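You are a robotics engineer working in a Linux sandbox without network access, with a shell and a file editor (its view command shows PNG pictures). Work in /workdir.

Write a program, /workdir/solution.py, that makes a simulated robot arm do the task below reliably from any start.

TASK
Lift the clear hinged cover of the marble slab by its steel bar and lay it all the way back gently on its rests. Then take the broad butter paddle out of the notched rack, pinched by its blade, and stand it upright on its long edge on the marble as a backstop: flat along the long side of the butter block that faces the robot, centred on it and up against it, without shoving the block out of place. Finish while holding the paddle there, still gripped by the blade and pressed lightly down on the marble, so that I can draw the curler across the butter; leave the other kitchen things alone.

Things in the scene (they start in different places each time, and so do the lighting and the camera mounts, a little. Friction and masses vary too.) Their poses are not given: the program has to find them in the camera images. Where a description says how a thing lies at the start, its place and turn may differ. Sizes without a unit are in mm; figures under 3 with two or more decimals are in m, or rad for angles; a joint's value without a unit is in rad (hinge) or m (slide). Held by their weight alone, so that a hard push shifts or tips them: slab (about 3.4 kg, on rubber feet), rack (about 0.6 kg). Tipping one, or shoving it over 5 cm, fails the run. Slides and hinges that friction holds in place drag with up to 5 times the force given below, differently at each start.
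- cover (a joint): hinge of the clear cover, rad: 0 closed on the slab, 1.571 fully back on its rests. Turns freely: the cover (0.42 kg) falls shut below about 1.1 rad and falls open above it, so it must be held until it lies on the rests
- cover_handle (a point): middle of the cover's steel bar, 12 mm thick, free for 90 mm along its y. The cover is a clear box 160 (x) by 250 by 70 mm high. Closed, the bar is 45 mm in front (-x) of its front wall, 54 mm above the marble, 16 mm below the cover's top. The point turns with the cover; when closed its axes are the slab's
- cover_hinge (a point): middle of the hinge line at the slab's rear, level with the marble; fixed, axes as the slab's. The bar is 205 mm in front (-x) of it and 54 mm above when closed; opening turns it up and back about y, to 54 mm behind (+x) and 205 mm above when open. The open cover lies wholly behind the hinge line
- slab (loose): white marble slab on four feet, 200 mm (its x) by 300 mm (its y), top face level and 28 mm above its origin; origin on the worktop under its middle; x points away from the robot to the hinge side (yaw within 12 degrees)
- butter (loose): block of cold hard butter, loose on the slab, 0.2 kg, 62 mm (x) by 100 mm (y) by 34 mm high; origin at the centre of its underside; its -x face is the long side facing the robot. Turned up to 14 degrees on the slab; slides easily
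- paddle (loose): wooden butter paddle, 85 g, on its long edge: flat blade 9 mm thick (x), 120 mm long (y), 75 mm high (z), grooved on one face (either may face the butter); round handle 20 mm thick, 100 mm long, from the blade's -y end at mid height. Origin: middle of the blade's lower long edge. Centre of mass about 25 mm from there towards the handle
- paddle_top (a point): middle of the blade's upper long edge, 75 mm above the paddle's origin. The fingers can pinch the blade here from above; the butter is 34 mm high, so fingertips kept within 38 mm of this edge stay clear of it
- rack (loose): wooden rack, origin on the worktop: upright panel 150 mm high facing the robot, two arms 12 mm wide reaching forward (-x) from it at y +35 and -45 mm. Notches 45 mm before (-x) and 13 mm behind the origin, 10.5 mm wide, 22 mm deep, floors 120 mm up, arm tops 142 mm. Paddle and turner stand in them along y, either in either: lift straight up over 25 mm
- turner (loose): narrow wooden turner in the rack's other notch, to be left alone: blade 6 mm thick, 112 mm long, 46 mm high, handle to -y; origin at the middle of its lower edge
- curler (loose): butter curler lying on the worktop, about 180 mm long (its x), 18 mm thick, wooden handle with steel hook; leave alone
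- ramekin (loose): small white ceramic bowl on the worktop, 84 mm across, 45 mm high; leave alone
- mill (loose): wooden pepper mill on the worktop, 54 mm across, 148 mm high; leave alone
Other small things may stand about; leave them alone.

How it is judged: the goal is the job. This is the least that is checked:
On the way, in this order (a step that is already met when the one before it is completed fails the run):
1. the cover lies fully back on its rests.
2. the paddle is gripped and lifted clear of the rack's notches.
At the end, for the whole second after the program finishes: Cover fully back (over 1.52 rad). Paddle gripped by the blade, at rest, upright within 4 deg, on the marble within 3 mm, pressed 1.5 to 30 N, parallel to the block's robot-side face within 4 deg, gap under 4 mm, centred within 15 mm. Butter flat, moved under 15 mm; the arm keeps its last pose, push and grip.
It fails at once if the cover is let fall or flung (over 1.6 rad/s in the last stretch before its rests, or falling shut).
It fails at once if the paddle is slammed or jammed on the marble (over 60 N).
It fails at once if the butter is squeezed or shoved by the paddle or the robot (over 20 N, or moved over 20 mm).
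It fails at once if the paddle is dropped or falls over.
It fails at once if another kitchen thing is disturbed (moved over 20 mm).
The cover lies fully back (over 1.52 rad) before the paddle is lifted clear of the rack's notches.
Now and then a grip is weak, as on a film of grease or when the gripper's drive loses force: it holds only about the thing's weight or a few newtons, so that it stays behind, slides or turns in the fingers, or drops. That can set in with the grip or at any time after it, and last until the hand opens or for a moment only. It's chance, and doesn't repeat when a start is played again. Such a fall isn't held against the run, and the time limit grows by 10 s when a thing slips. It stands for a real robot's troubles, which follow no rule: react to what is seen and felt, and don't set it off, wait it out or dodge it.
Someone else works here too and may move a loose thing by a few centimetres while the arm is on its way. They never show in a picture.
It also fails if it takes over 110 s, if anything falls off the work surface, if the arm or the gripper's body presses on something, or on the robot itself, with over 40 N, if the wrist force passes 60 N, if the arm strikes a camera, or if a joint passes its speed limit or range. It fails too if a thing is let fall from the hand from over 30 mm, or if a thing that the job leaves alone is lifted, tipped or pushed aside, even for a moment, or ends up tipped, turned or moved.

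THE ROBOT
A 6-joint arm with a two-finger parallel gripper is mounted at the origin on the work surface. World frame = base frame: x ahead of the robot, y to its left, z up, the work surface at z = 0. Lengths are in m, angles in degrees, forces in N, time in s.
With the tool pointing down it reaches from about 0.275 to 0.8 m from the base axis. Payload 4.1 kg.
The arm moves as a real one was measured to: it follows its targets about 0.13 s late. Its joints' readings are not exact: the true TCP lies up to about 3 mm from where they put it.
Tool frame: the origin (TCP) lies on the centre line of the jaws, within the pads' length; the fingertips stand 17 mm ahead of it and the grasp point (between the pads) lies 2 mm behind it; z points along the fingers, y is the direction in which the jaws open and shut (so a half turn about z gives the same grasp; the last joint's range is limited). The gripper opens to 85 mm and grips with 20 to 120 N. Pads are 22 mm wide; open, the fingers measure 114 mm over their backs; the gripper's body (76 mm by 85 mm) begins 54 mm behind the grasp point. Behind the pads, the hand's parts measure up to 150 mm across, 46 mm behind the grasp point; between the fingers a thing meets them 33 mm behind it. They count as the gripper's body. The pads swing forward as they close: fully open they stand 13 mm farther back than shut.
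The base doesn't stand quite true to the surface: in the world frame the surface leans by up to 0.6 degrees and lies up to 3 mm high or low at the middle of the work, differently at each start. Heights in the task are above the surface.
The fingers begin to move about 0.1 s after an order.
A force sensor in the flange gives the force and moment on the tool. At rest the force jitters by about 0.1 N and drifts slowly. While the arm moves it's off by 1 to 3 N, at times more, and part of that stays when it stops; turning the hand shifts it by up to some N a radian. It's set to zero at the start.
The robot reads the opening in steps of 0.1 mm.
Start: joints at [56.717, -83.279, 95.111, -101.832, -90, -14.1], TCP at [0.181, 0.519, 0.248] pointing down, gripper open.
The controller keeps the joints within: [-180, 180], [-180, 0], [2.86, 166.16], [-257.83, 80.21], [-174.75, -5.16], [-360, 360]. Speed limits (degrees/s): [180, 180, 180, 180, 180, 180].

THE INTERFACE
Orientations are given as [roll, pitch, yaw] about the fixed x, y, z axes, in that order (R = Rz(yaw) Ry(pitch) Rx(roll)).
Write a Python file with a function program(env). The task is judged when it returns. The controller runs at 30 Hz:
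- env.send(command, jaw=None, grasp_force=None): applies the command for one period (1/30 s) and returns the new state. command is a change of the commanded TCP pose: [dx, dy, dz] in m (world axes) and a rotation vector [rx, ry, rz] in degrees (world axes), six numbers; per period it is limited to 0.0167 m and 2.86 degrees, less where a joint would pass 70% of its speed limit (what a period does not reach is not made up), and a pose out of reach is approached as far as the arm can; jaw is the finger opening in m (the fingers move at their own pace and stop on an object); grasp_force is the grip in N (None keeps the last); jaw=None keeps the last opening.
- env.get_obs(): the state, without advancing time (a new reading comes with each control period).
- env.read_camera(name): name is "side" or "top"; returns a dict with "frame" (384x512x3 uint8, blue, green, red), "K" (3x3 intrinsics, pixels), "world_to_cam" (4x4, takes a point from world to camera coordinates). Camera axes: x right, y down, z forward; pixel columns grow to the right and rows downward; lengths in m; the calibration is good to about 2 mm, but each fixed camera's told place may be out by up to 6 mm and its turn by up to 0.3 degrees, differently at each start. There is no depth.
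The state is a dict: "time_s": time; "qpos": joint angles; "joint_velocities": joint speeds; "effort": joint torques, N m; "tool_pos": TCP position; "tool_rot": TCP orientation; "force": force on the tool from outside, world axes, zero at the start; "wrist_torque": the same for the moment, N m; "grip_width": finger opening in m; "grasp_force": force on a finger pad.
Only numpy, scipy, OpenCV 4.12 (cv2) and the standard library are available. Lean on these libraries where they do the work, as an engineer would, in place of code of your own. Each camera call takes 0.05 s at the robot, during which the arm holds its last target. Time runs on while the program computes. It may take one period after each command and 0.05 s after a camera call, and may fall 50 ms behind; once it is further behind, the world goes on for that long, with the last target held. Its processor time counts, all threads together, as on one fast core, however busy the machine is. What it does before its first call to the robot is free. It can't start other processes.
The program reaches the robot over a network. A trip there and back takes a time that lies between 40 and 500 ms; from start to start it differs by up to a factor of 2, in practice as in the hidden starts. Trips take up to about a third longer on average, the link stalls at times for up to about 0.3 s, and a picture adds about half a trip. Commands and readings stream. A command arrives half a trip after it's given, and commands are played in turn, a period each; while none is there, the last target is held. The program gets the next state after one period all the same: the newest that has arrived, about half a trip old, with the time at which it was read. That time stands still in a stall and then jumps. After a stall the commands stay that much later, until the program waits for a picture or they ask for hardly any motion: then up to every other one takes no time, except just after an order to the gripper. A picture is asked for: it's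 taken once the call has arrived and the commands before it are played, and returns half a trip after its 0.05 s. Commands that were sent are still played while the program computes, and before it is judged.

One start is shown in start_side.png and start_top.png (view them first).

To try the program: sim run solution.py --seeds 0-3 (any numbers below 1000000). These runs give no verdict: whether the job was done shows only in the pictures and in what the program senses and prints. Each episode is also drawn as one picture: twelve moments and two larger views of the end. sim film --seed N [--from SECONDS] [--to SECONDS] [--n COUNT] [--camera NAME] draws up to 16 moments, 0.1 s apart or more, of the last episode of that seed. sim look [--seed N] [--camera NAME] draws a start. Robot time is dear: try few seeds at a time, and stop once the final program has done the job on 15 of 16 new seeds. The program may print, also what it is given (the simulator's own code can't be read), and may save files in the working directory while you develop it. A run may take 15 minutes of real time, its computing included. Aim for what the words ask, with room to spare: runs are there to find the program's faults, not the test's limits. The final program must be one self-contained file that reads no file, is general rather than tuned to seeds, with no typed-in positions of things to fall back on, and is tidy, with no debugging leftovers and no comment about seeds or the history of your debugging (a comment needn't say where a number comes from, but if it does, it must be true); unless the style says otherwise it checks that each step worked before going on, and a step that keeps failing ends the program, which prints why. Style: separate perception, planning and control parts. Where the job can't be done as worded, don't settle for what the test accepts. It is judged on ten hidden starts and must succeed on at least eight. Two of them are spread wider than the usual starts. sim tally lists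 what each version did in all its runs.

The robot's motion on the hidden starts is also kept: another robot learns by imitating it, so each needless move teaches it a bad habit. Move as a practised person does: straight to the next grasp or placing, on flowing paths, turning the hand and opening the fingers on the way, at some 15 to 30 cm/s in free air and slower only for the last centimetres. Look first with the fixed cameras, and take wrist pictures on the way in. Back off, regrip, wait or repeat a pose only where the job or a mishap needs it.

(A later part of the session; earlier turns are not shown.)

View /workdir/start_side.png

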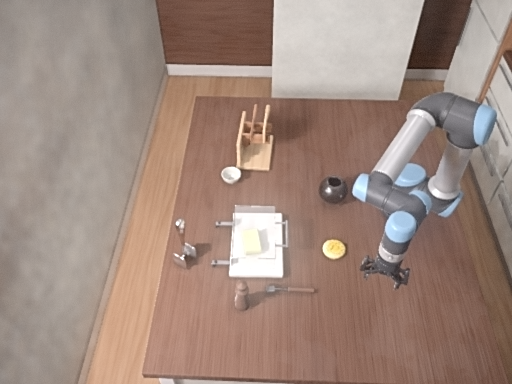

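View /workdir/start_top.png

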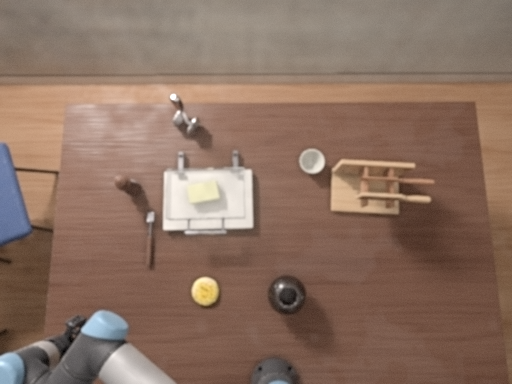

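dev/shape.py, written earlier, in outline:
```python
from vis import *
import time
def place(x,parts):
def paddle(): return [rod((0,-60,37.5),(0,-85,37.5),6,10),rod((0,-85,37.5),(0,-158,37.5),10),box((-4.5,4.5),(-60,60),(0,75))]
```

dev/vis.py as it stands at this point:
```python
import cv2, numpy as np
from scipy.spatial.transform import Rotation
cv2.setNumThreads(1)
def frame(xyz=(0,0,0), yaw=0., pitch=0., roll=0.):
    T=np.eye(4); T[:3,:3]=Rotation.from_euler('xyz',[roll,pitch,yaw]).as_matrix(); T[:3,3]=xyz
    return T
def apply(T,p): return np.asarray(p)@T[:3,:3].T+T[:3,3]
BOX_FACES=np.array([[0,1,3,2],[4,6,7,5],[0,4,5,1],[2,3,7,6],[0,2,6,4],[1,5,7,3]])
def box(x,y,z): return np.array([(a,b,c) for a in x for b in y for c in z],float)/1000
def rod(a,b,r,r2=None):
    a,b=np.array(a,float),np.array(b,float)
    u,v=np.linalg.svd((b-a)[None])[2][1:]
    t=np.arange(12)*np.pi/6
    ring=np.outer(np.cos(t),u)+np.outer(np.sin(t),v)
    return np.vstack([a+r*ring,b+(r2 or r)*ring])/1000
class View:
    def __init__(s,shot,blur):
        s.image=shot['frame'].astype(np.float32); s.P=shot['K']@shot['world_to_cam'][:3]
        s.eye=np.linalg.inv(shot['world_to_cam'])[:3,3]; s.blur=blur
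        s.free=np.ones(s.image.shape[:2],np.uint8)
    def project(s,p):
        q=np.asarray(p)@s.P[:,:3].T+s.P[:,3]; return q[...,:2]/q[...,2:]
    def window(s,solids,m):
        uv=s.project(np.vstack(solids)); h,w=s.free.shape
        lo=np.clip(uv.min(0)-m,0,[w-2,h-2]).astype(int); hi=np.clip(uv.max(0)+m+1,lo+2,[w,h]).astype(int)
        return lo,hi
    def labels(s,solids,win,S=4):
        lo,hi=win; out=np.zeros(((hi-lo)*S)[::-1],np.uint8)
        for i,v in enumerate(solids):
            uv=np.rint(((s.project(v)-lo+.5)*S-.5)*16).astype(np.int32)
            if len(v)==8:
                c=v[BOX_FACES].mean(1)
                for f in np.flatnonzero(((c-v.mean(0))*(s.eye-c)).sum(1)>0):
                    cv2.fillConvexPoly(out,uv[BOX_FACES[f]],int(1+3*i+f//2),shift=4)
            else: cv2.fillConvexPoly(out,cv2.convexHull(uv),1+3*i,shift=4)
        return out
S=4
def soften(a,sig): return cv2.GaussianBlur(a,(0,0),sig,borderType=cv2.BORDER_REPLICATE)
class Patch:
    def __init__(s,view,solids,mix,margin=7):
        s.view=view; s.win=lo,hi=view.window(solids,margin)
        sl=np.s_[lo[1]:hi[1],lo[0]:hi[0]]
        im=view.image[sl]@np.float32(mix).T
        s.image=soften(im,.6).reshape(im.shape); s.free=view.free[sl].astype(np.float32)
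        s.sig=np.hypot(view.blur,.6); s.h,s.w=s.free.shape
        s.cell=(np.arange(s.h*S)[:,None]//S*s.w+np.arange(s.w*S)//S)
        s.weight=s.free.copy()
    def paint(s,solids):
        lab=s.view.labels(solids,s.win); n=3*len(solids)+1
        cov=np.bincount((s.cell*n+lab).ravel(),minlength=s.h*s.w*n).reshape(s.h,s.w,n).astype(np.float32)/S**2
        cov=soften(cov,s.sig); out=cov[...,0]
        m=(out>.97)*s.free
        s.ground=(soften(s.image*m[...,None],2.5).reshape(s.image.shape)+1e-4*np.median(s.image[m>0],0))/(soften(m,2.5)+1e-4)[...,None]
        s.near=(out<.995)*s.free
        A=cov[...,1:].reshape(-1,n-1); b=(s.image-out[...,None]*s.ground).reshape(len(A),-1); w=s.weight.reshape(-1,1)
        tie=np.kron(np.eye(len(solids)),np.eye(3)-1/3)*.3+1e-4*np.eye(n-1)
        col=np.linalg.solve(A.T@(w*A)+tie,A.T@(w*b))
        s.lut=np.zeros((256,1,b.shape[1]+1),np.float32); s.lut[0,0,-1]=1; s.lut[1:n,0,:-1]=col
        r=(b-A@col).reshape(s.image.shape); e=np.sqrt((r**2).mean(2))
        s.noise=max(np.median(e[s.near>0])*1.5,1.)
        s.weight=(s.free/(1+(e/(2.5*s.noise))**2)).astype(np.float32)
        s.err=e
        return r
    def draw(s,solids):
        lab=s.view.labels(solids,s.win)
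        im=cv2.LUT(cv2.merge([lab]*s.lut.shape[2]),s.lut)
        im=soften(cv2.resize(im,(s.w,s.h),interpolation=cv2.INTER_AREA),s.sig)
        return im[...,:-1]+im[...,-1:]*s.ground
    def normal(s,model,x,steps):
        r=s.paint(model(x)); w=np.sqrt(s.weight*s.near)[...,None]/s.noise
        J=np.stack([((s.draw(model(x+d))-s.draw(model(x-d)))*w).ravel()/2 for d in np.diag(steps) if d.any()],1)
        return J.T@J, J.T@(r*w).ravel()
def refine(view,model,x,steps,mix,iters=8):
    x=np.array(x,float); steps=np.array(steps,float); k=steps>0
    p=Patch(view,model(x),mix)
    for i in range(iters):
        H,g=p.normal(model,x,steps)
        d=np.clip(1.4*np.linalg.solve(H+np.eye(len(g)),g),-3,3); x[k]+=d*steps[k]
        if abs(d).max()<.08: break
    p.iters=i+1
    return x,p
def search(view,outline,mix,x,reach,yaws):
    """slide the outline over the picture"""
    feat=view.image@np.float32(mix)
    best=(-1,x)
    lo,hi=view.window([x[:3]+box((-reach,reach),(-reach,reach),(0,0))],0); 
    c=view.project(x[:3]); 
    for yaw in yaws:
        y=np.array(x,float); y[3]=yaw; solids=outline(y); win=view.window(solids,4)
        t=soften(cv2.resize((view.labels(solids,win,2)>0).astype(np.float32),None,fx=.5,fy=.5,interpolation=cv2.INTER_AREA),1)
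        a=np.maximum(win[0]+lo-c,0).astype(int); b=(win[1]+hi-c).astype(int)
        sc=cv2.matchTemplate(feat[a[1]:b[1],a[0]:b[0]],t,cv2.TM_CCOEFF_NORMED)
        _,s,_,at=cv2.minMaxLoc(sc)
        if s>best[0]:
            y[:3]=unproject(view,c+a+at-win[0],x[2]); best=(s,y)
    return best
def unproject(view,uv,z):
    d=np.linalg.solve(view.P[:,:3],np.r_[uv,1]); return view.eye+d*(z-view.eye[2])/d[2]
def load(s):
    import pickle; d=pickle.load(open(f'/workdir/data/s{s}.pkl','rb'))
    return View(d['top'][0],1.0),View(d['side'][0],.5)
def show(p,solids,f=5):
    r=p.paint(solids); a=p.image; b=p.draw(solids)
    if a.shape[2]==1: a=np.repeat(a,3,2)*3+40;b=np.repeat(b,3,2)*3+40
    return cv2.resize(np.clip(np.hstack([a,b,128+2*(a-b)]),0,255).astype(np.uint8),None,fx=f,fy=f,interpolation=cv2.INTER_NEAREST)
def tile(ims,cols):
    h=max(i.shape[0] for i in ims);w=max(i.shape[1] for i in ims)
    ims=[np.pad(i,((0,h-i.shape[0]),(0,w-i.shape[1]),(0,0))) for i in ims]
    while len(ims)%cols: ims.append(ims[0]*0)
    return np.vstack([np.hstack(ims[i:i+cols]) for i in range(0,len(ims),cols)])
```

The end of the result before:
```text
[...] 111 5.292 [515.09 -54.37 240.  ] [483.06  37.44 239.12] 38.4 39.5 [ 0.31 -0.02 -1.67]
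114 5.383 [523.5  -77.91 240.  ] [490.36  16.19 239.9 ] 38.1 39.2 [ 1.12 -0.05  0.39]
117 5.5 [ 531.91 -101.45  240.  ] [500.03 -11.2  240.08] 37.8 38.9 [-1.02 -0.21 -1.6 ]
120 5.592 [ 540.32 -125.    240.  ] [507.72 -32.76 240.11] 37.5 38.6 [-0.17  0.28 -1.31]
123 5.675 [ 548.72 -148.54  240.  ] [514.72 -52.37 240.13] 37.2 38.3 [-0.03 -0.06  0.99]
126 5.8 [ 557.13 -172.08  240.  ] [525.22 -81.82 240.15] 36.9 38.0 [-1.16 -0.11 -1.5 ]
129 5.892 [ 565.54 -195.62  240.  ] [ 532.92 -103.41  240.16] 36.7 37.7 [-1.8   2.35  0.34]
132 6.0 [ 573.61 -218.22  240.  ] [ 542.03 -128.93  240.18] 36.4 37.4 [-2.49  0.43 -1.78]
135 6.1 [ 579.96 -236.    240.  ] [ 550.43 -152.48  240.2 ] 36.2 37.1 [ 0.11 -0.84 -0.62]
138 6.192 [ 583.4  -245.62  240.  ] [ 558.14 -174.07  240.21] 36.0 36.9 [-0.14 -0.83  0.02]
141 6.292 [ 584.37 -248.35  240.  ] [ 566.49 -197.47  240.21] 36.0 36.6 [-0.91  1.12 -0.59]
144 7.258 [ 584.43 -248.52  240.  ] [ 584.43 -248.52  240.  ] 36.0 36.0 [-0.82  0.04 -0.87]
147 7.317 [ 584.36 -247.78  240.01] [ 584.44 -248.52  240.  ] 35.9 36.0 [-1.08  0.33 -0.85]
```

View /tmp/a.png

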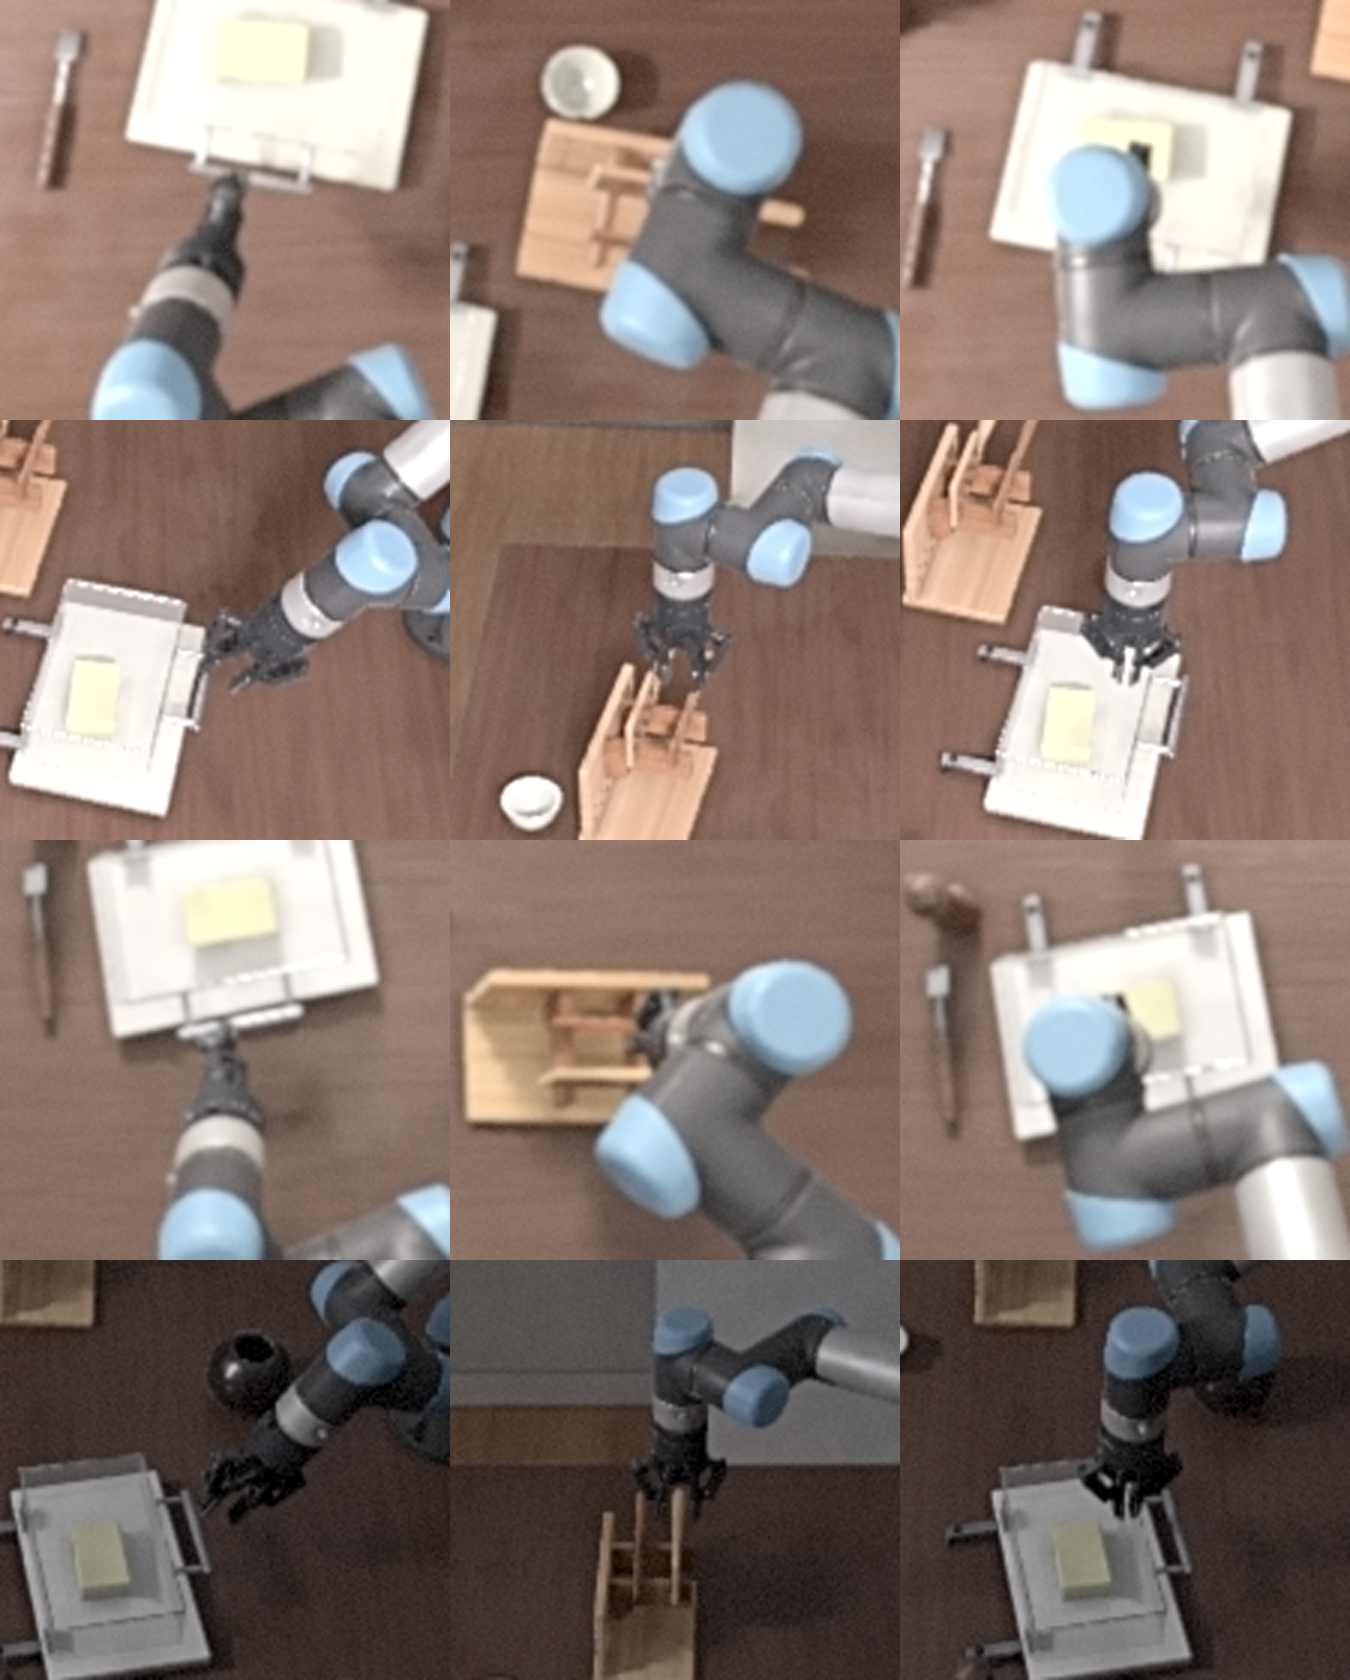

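```bash
cd /workdir/dev; cat > shape4.py <<'E'
from shape import *
import pickle
def fk(q):
    d=[.163,0,0,.134,.1,.2567];a=[0,-.425,-.392,0,0,0];al=np.radians([90,0,0,90,-90,0])
    T=np.diag([-1.,-1,1,1]);out=[]
    for i,t in enumerate(np.radians(q)):
        c,s,ca,sa=np.cos(t),np.sin(t),np.cos(al[i]),np.sin(al[i])
        T=T@np.array([[c,-s*ca,s*sa,a[i]*c],[s,c*ca,-c*sa,a[i]*s],[0,sa,ca,d[i]],[0,0,0,1]]);out.append(T)
    return out
A=np.arange(16)*np.pi/8
def ring(r,z,sl=0): return np.c_[r*np.cos(A),r*np.sin(A),z+sl*np.cos(A)]/1000
def plate(w,yz): return np.array([(x,y,z) for x in(-w,w) for y,z in yz])/1000
names='rb zb0 zb1 rr zr1 rh zc sl rc zt rt rl wo'.split()
g=np.array([38,-75,-155,38,-185,39,-283,10,40,-312,32,39,7.])
def hand(o,g):
    rb,zb0,zb1,rr,zr1,rh,zc,sl,rc,zt,rt,rl,wo=g
    T=np.eye(4);T[:3,:3]=Rotation.from_euler('xyz',o['tool_rot'],degrees=True).as_matrix();T[:3,3]=o['tool_pos']
    F=fk(o['qpos']);u=F[3][:3,3]-F[4][:3,3];u/=np.linalg.norm(u)
    W=T.copy();W[:3,0]=u;W[:3,1]=np.cross(T[:3,2],u)
    h=o['grip_width']*500;y=h+7.5;z=-84+np.sqrt(57.5**2-(y-13.2)**2)
    th=np.arctan2(z+84,y-13.2)-np.arctan2(44,37);ky,kz=30.6+31.5*np.cos(th)+4.1*np.sin(th),-90+31.5*np.sin(th)-4.1*np.cos(th)
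    parts=[]
    for s in(-1,1):
        for w,yz in[(11,[(h,z+7),(h,z+44),(h+7,z+44),(h+13,z+7),(h+13,z+20)]),(13,[(h+2,z+7),(h+2,z-5),(y+18+wo,z-6),(y+18+wo-3,z+1),(h+13,z+10)]),
                    (18,[(8,-84),(18,-88),(y+5,z-3),(y-5,z+3),(y,z+5)]),(13,[(ky-6,kz-5),(ky+wo,kz-5),(y+18+wo,z-6),(y+12,z-6),(ky,kz-7)]),(10,[(30,-97),(30,-83),(ky,kz+6),(ky,kz-6),(25,-90)])]:
            parts.append(apply(T,plate(w,[(s*a,b) for a,b in yz])))
    parts.append(apply(T,np.vstack([ring(rb,zb1),ring(rb,-110),box((-30,30),(-42,42),(-100,zb0))])))
    parts+=[apply(W,p) for p in[np.vstack([ring(rr,zb1),ring(rr,zr1)]),np.vstack([ring(rh,zr1),ring(rh,zc)]),rod((20,0,-256.7),(100,0,-256.7),rl),np.vstack([ring(rc,zc,-sl),ring(rc-1,zt+8),ring(rt,zt)])]]
    return parts
if __name__=='__main__':
  D=[]
  for s in range(20):
    d=pickle.load(open(f'../data/s{s}.pkl','rb'));D.append((s,'start',1,View(d['side'][0],.5),d['obs']))
  for s in range(5):
    for i,h in enumerate(pickle.load(open(f'../data/h{s}.pkl','rb'))['shots'][1:]):
        D+=[(s,i,0,View(h['top'],1),h['obs']),(s,i,1,View(h['side'],.5),h['obs'])]
  X=[]
  for s,i,c,v,o in D:
    p0=o['tool_pos'];H=hand(o,g)
    sc,x=search(v,lambda x:[H[-1]+x[:3]-p0],(1,0,-1),np.r_[p0,0],25,[0]);X.append(x[:3]-p0)
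  st=np.array([.0015,.0015,0]);k=st>0
  for it in range(12):
    Hs=np.eye(len(g));gs=np.zeros(len(g));keep=[]
    for (s,i,c,v,o),x in zip(D,X):
        m=lambda z:[p+z[:3] for p in hand(o,z[3:])]
        z=np.r_[x,g];p=Patch(v,m(z),np.eye(3));p.paint(m(z))
        H,b=p.normal(m,z,np.r_[st,np.ones(len(g))*1.5]);n=2
        Ai=np.linalg.inv(H[:n,:n]+np.eye(n))
        Hs+=H[n:,n:]-H[n:,:n]@Ai@H[:n,n:];gs+=b[n:]-H[n:,:n]@Ai@b[:n];keep.append((Ai,H[:n,n:],b[:n],p))
    d=np.clip(1.5*np.linalg.solve(Hs,gs),-3,3)*(it>0);g+=d*1.5
    for x,(Ai,Bb,b,p) in zip(X,keep): x[k]+=np.clip(Ai@(1.5*b-Bb@d),-3,3)*st[k]
    print(g)
  for (s,i,c,v,o),x in zip(D,X): print(s,i,c,x[:2]*1000)
  print(np.mean(X[:20],0)*1000)
  cv2.imwrite('/tmp/a.png',tile([show(keep[j][3],[p+X[j] for p in hand(D[j][4],g)],2) for j in range(20,32)],3))
E
OPENBLAS_NUM_THREADS=1 python3 shape4.py
```

View /tmp/a.png

```text
[  38.  -75. -155.   38. -185.   39. -283.   10.   40. -312.   32.   39.    7.]
[  33.9  -77.6 -157.9   36.  -189.5   37.5 -278.7   14.5   37.5 -311.3   34.    37.2    5.2]
[  30.1  -81.9 -161.3   36.  -194.    37.7 -275.7   17.9   37.7 -308.9   33.1   36.5    4.8]
[  25.8  -82.4 -159.6   35.9 -196.8   37.8 -274.1   17.1   37.8 -306.6   34.4   36.     4.9]
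[  21.3  -82.1 -158.4   35.9 -199.2   38.  -273.1   17.2   37.9 -306.6   33.6   35.6    5. ]
[  16.8  -81.7 -157.6   36.  -200.1   38.2 -272.4   17.2   38.  -305.1   34.4   35.2    5.3]
[  16.   -81.5 -157.    36.1 -199.9   38.3 -271.9   17.3   38.  -304.9   34.    34.9    5.5]
[  18.4  -80.9 -156.5   36.1 -199.5   38.3 -271.4   17.2   38.  -304.6   34.    34.7    5.7]
[  16.   -80.3 -156.1   36.1 -199.1   38.3 -271.1   17.3   38.  -304.2   34.1   34.5    5.9]
[  18.3  -79.9 -155.8   36.2 -198.8   38.3 -270.8   17.3   38.  -303.9   34.1   34.4    6. ]
[  15.   -79.  -155.4   36.2 -198.3   38.3 -270.4   17.3   38.1 -303.2   34.3   34.2    6.2]
[  17.   -78.3 -155.    36.2 -198.1   38.3 -270.1   17.4   38.1 -303.    34.2   34.1    6.4]
0 start 1 [-4.5 -3.1]
1 start 1 [  0.7 -10. ]
2 start 1 [12.   1.9]
3 start 1 [-1.2 -9.3]
4 start 1 [ 0.7 -4.2]
5 start 1 [ 3.5 -7. ]
6 start 1 [-5.  -3.2]
7 start 1 [ 0.7 -6. ]
8 start 1 [ -7.1 -15.2]
9 start 1 [5.7 1.7]
10 start 1 [-2.5  1.5]
11 start 1 [  5.3 -10.6]
12 start 1 [  4.7 -10.2]
13 start 1 [ -4.4 -10.8]
14 start 1 [  4.9 -10.3]
15 start 1 [-2.3 -4.7]
16 start 1 [  7.2 -15.8]
17 start 1 [ -4.  -11.6]
18 start 1 [3.2 1.9]
19 start 1 [ 7.3 -7.7]
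0 0 0 [0.2 8. ]
0 0 1 [-8.  -0.6]
0 1 0 [ 4.2 -0.1]
0 1 1 [-4.3 -2.3]
0 2 0 [ 6.9 -1.9]
0 2 1 [-4.3 -2.8]
1 0 0 [-7.1 10.6]
1 0 1 [ -4.1 -11.1]
1 1 0 [-0.8  6.1]
1 1 1 [ -3.5 -14. ]
1 2 0 [0.7 8.4]
1 2 1 [ 0.9 -9.4]
2 0 0 [1.9 6.1]
2 0 1 [9.4 3.9]
2 1 0 [5.1 0.1]
2 1 1 [12.6 -0.4]
2 2 0 [10.1 -0.8]
2 2 1 [12.2  1.2]
3 0 0 [-3.3  3.7]
3 0 1 [ -5.2 -13.3]
3 1 0 [ 2.2 -4.4]
3 1 1 [ -0.7 -24.2]
3 2 0 [11.5 -2.3]
3 2 1 [  0.7 -16. ]
4 0 0 [-7.7  6.2]
4 0 1 [-3.2 -1. ]
4 1 0 [-6.1 -0. ]
4 1 1 [ 2.3 -2.4]
4 2 0 [-0.2 -3.9]
4 2 1 [ 0.8 -2.8]
[ 1.3 -6.6  0. ]
```

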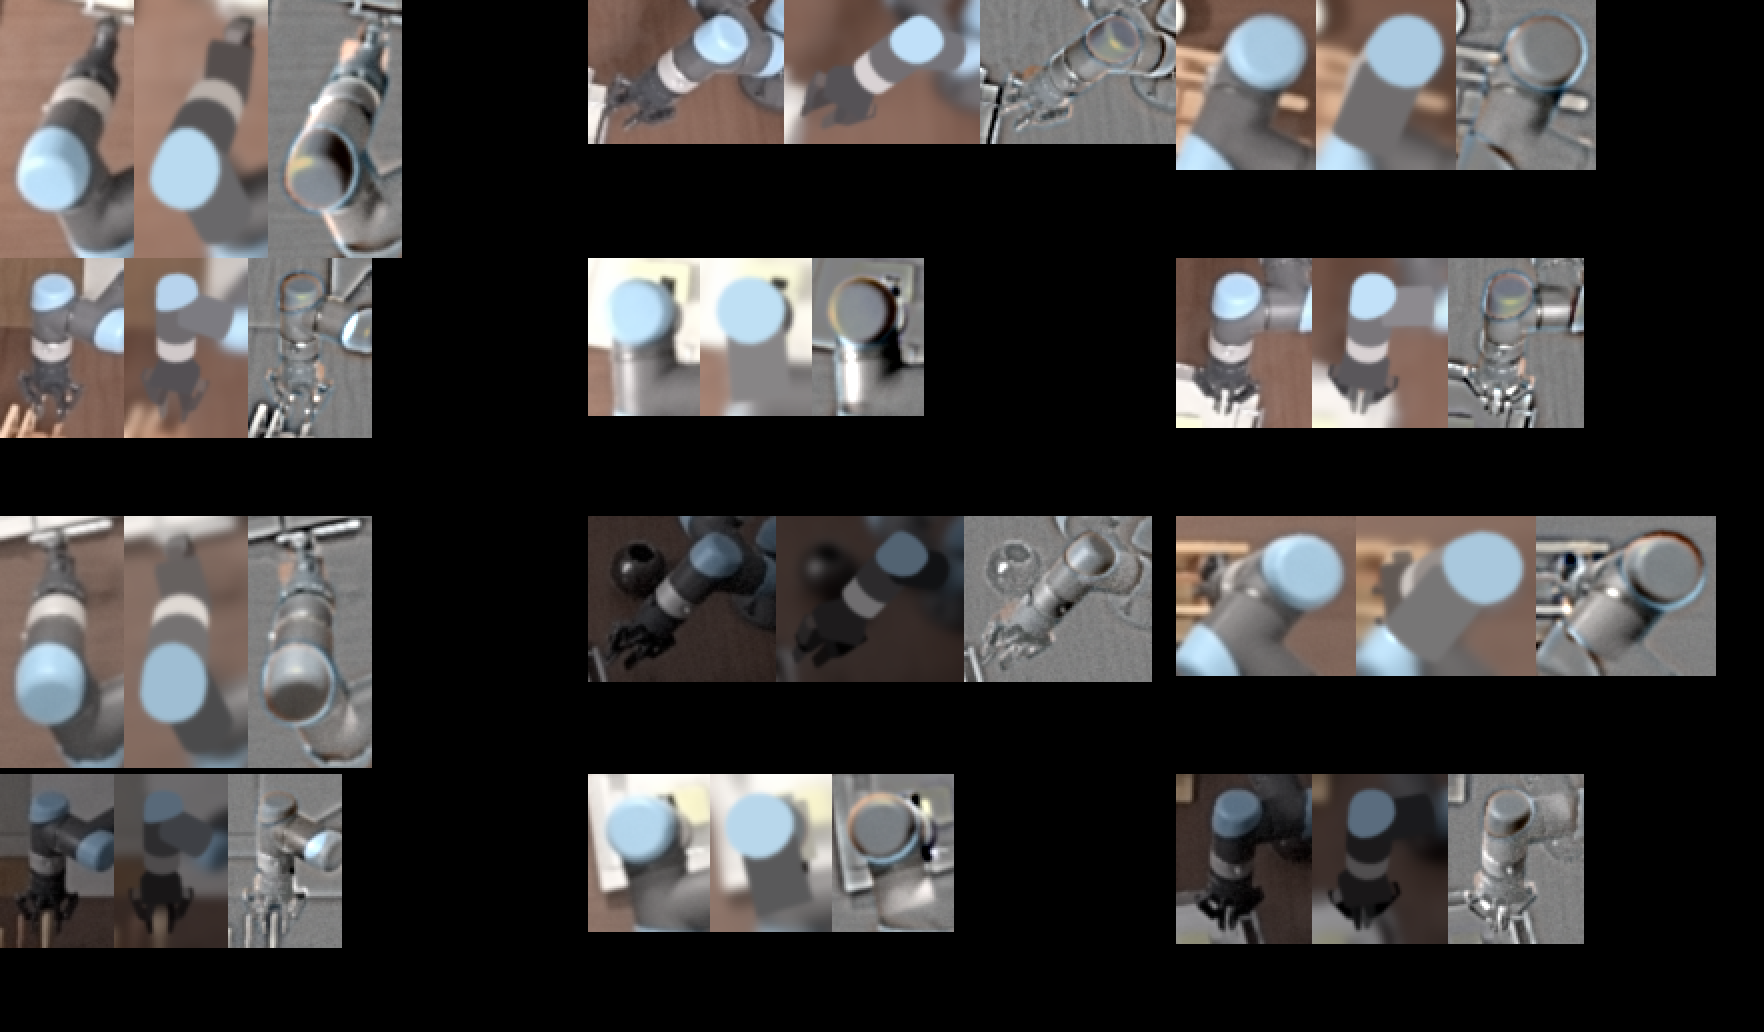

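```bash
cd /workdir/dev; sed -i 's/m=(out>.97)/m=(out>.992)/' vis.py
python3 - <<'E'
s=open('shape4.py').read()
s=s.replace("g=np.array([38,-75,-155,38,-185,39,-283,10,40,-312,32,39,7.])","g=np.array([36,-76,-161,36.5,-204,38.5,-277,17,39,-310,34,36,6.,0,0,0])")
s=s.replace("rl,wo=g","rl,wo,s2,cx,cy=g").replace("def ring(r,z,sl=0): return np.c_[r*np.cos(A),r*np.sin(A),z+sl*np.cos(A)]","def ring(r,z,sl=0,s2=0): return np.c_[r*np.cos(A),r*np.sin(A),z+sl*np.cos(A)+s2*np.cos(2*A)]")
s=s.replace("np.vstack([ring(rc,zc,-sl),ring(rc-1,zt+8),ring(rt,zt)])","np.vstack([ring(rc,zc,-sl,s2),ring(rc-1,zt+8),ring(rt,zt)])+[cx/1000,cy/1000,0]")
s=s.replace("Hs=np.eye(len(g));","Hs=np.eye(len(g));Hs[0,0]=1e9;")
s=s.replace("    print(g)\n","    m=np.mean(X[:20],0)[1];g[[2,4,6,9]]+=m*800;print(g,m)\n")
s=s.replace("for (s,i,c,v,o),x in zip(D,X): print(s,i,c,x[:2]*1000)","for s in range(5):\n    for cam in (0,1): print(s,cam,np.concatenate([x[:2]*1000 for d,x in zip(D,X) if d[0]==s and d[2]==cam]))")
s=s.replace("2) for j in range(20,32)],3)","3) for j in (20,21,23,25,27,29,31,35)],2)")
open('shape4.py','w').write(s)
E
OPENBLAS_NUM_THREADS=1 python3 shape4.py
```

View /tmp/a.png

```text
[  36.   -76.  -162.7   36.5 -205.7   38.5 -278.7   17.    39.  -311.7   34.    36.     6.     0.     0.     0. ] -0.002122762664598556
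[  36.   -79.7 -162.9   36.3 -205.6   38.1 -277.8   18.7   38.1 -309.6   33.9   36.     5.    -0.4   -0.     0.2] -0.002808172106148521
[  36.   -82.2 -162.2   36.2 -205.3   38.2 -276.9   18.2   38.1 -309.5   33.9   35.9    4.6   -0.2    0.6    0.2] -0.0032587319187218607
[  36.   -82.6 -162.    36.2 -205.1   38.2 -276.5   18.5   38.  -308.9   33.8   35.7    4.7   -0.     0.9    0.2] -0.0035163406777449016
[  36.   -82.9 -161.6   36.2 -204.8   38.2 -276.    18.2   38.  -309.3   33.3   35.6    4.8    0.     1.     0.1] -0.003843954389695923
[  36.   -82.7 -161.4   36.2 -204.6   38.2 -275.9   18.2   38.1 -308.4   33.8   35.5    5.     0.1    1.     0.1] -0.004118607081073813
[  36.   -82.7 -161.3   36.1 -204.7   38.2 -276.    18.5   38.1 -308.3   33.9   35.5    5.1    0.1    1.1    0.1] -0.004175066110852546
[  36.   -82.7 -161.3   36.1 -204.6   38.2 -275.9   18.3   38.1 -308.6   33.6   35.5    5.2    0.2    1.1    0.1] -0.0042245734456007
[  36.   -82.5 -161.2   36.2 -204.5   38.2 -275.8   18.3   38.1 -308.5   33.7   35.4    5.2    0.2    1.1    0.1] -0.004282514974477984
[  36.   -82.3 -161.2   36.2 -204.4   38.1 -275.7   18.3   38.1 -308.4   33.7   35.4    5.3    0.2    1.1    0.1] -0.00442594042322998
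[  36.   -82.2 -161.1   36.2 -204.3   38.1 -275.5   18.1   38.1 -308.3   33.7   35.3    5.4    0.2    1.1    0.1] -0.004571728983793974
[  36.   -82.1 -161.    36.2 -204.1   38.1 -275.4   18.    38.1 -308.2   33.8   35.3    5.5    0.3    1.1    0.1] -0.004663043000835269
0 0 [ 1.6  7.9  4.5 -0.8  7.  -0.9]
0 1 [-3.5 -1.3 -5.7  1.  -3.9  0.6 -3.6 -0.4]
1 0 [-5.3 10.8 -0.3  5.5  2.3  8.1]
1 1 [ 1.7 -8.6 -2.1 -9.3 -1.9 -8.9  1.5 -7.9]
2 0 [ 3.7  5.9  5.4 -0.3 11.3 -0.9]
2 1 [13.1  4.3 11.5  5.3 12.9  3.1 12.7  3.6]
3 0 [-2.1  3.7  2.6 -4.9 13.3 -4.4]
3 1 [ -0.1  -6.7  -3.  -11.   -0.2 -20.8   1.  -13.5]
4 0 [-6.4  6.1 -5.9 -0.   0.6 -3.6]
4 1 [ 1.8 -1.9 -1.   0.5  2.7  1.   1.6 -0.5]
[ 2.3 -4.7 -0. ]
```

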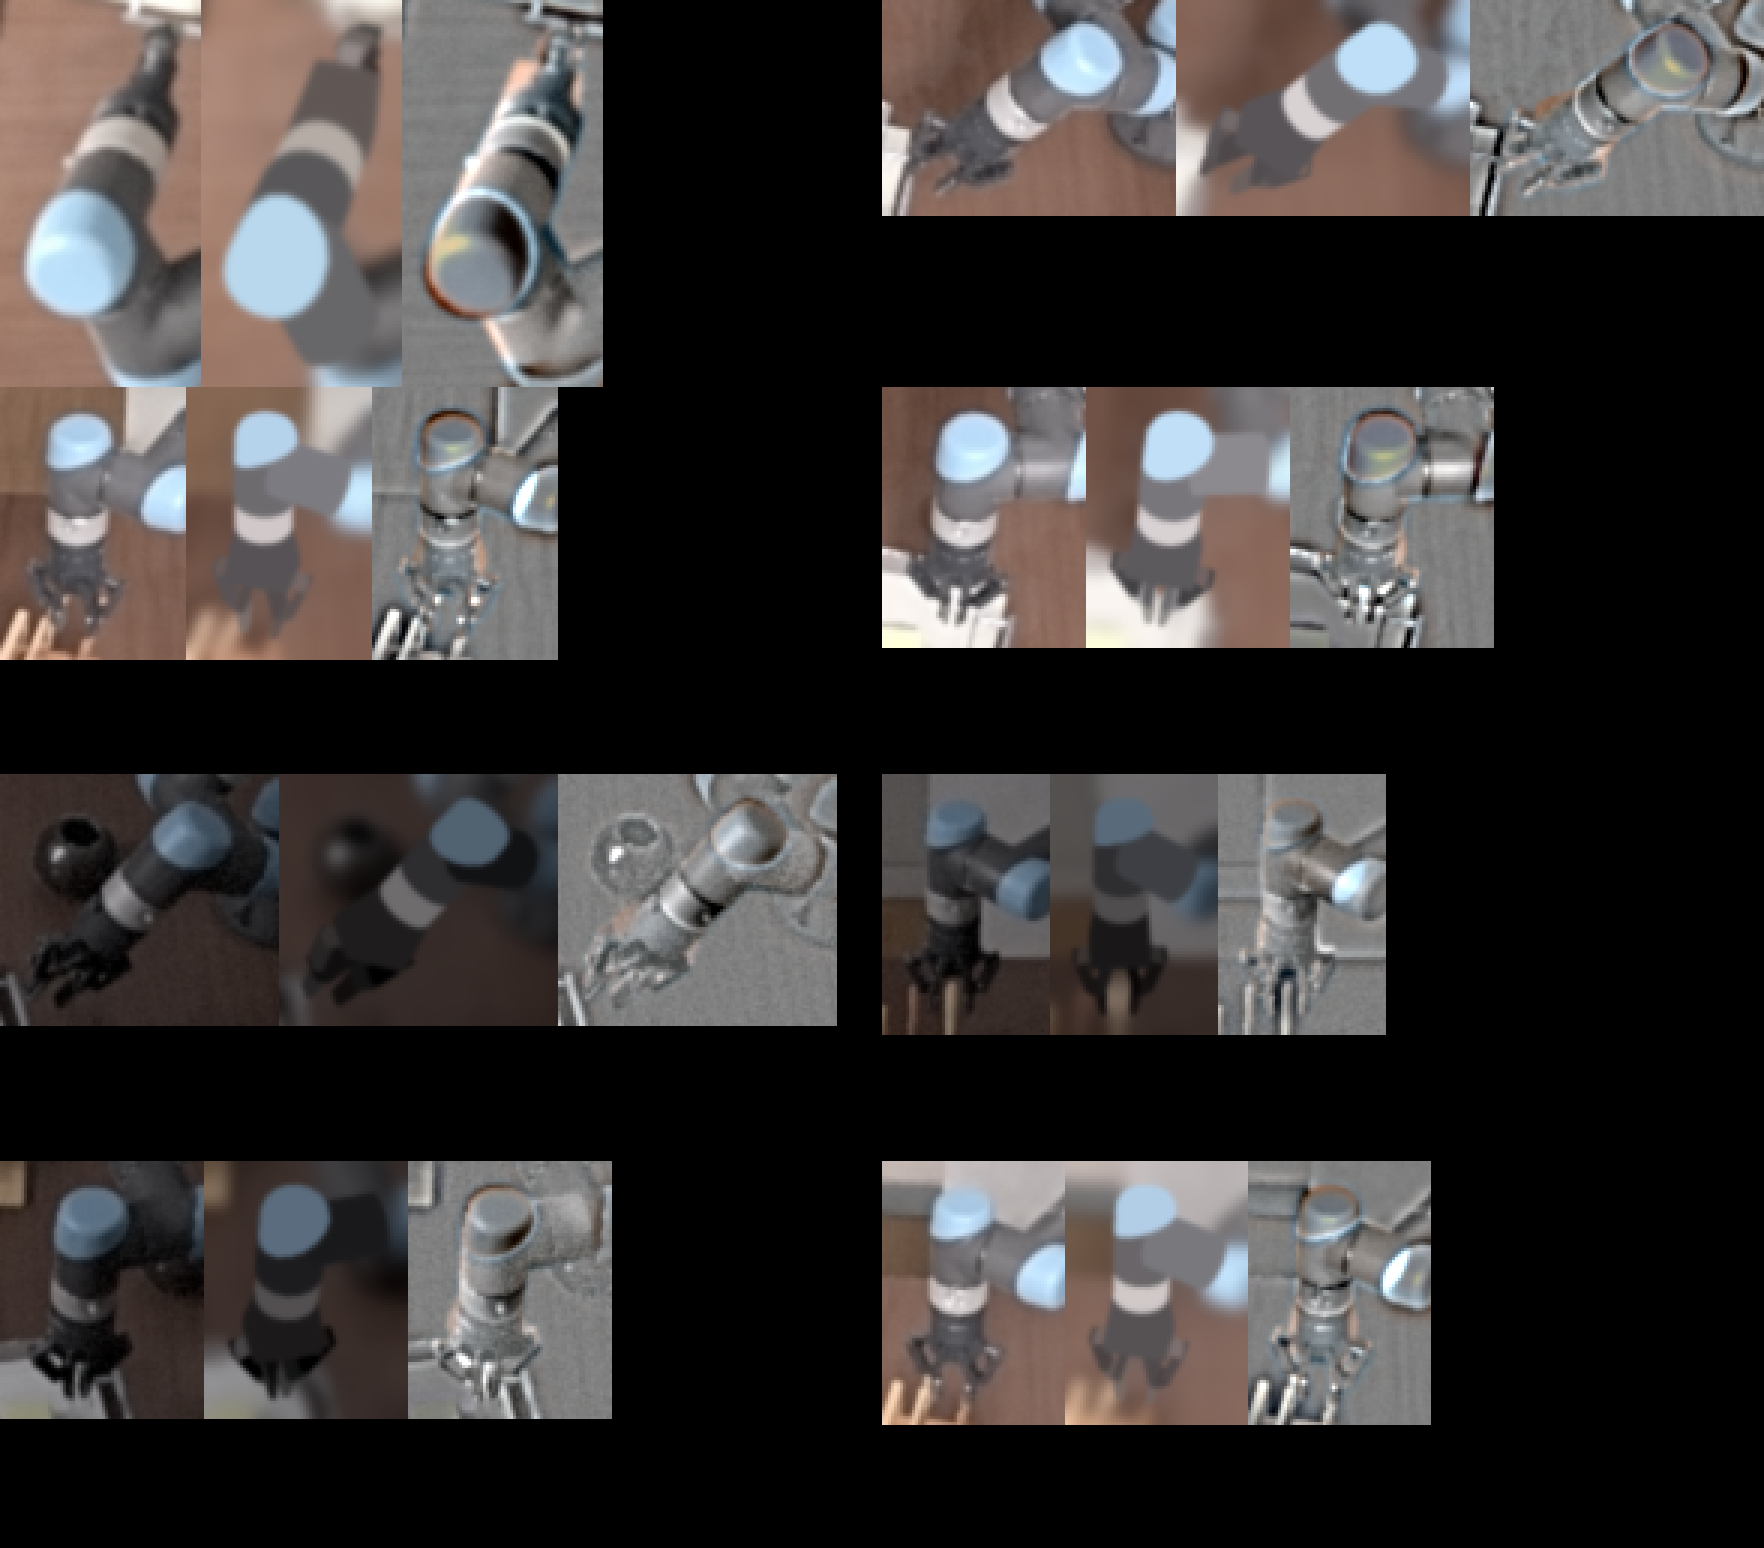

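```bash
cd /workdir/dev; python3 - <<'E'
s=open('shape4.py').read()
s=s.replace("g[[2,4,6,9]]+=m*800;","")
s=s.replace("g=np.array([36,-76,-161,36.5,-204,38.5,-277,17,39,-310,34,36,6.,0,0,0])","g=np.array([36,-76,-157,36.5,-200,38.5,-272,18,38,-305,34,36,6.,0,0,0,-135,30,38,-110])")
s=s.replace("s2,cx,cy=g","s2,cx,cy,zw,bx,by,zb2=g").replace("parts.append(apply(T,np.vstack([ring(rb,zb1),ring(rb,-110),box((-30,30),(-42,42),(-100,zb0))])))","parts.append(apply(T,np.vstack([ring(bx,zw),box((-18,18),(-by,by),(zb2,zb0)),ring(bx,zb0-10)])));parts.append(apply(T,np.vstack([ring(rb,zb1),ring(rb,zw)])))")
s=s.replace("Hs[0,0]=1e9;","").replace("(20,21,23,25,27,29,31,35)","(20,21,23,25,38,39,41,43)").replace("range(12)","range(20)")
open('shape4.py','w').write(s)
E
OPENBLAS_NUM_THREADS=1 python3 shape4.py | tail -14
python3 - <<'E'
import pickle,cv2,numpy as np
for s in (0,2,7,15):
  d=pickle.load(open(f'/workdir/data/s{s}.pkl','rb'))
  for n,rows,cols in(('top',(80,125),range(90,460,10)),('side',(366,384),range(190,500,10))):
    im=cv2.GaussianBlur(d[n][0]['frame'][...,1].astype(np.float32),(0,0),1);P=[]
    for u in cols:
        p=im[rows[0]:rows[1],u-4:u+5].mean(1);g=np.abs(np.gradient(p)) if n=='side' else -np.gradient(p);i=np.argmax(g[1:-1])+1
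        P.append((u,i+.5*(g[i-1]-g[i+1])/(g[i-1]-2*g[i]+g[i+1])))
    P=np.array(P);k=np.ones(len(P),bool)
    for t in (5,2,1,.5,.3):
        c=np.polyfit((P[k,0]-256)/200,P[k,1],2);r=P[:,1]-np.polyval(c,(P[:,0]-256)/200);k=abs(r)<t
        if k.sum()<6:break
    print(s,n,c.round(2),k.sum())
E
```

View /tmp/a.png

```text
[  38.4  -63.7 -153.    36.4 -196.3   38.2 -269.    18.7   38.3 -300.9   34.4   35.5    6.9   -0.2    0.7    0.1 -148.1   31.8   20.5 -120.5] -0.008004872582539587
[  38.5  -64.9 -153.    36.4 -196.4   38.3 -269.    18.6   38.2 -301.3   34.1   35.5    6.9   -0.     0.7    0.1 -148.3   31.9   25.  -120.5] -0.007976038563482354
[  38.5  -63.5 -152.9   36.4 -196.2   38.2 -269.    18.6   38.3 -300.8   34.5   35.5    7.    -0.1    0.7    0.1 -148.4   31.8   22.1 -120.5] -0.008049135201362589
0 0 [-1.1  9.   4.9 -1.1  7.3 -1. ]
0 1 [-4.9 -4.5 -9.1 -2.2 -4.2 -4.4 -4.  -4. ]
1 0 [-7.7 10.7 -0.9  4.6  1.6  7.6]
1 1 [  0.1 -11.8  -5.1 -12.   -5.2  -8.8   1.1 -10.3]
2 0 [ 1.   6.7  5.7 -0.8 11.5 -0.5]
2 1 [11.6  0.7  8.5  2.5 12.7 -1.7 12.1 -0. ]
3 0 [-3.9  3.4  2.9 -5.2 13.1 -5.5]
3 1 [ -1.7 -10.7  -6.1 -15.4  -0.2 -25.8   0.8 -17.1]
4 0 [-8.8  6.2 -5.6 -1.2  0.3 -3.6]
4 1 [ 0.4 -5.3 -4.  -2.6  1.6 -3.5  1.3 -4.3]
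[ 0.8 -8.  -0. ]
0 top [-0.15 -0.59 21.75] 36
0 side [ 6.25 -7.12 12.84] 3
2 top [-0.23  5.43 23.51] 28
2 side [-5.18 -6.08 14.4 ] 5
7 top [1.000e-02 3.850e+00 2.326e+01] 31
7 side [-0.45  1.91 14.33] 30
15 top [ 3.32 -0.36 20.89] 17
15 side [-1.11 -6.17 12.42] 5
```

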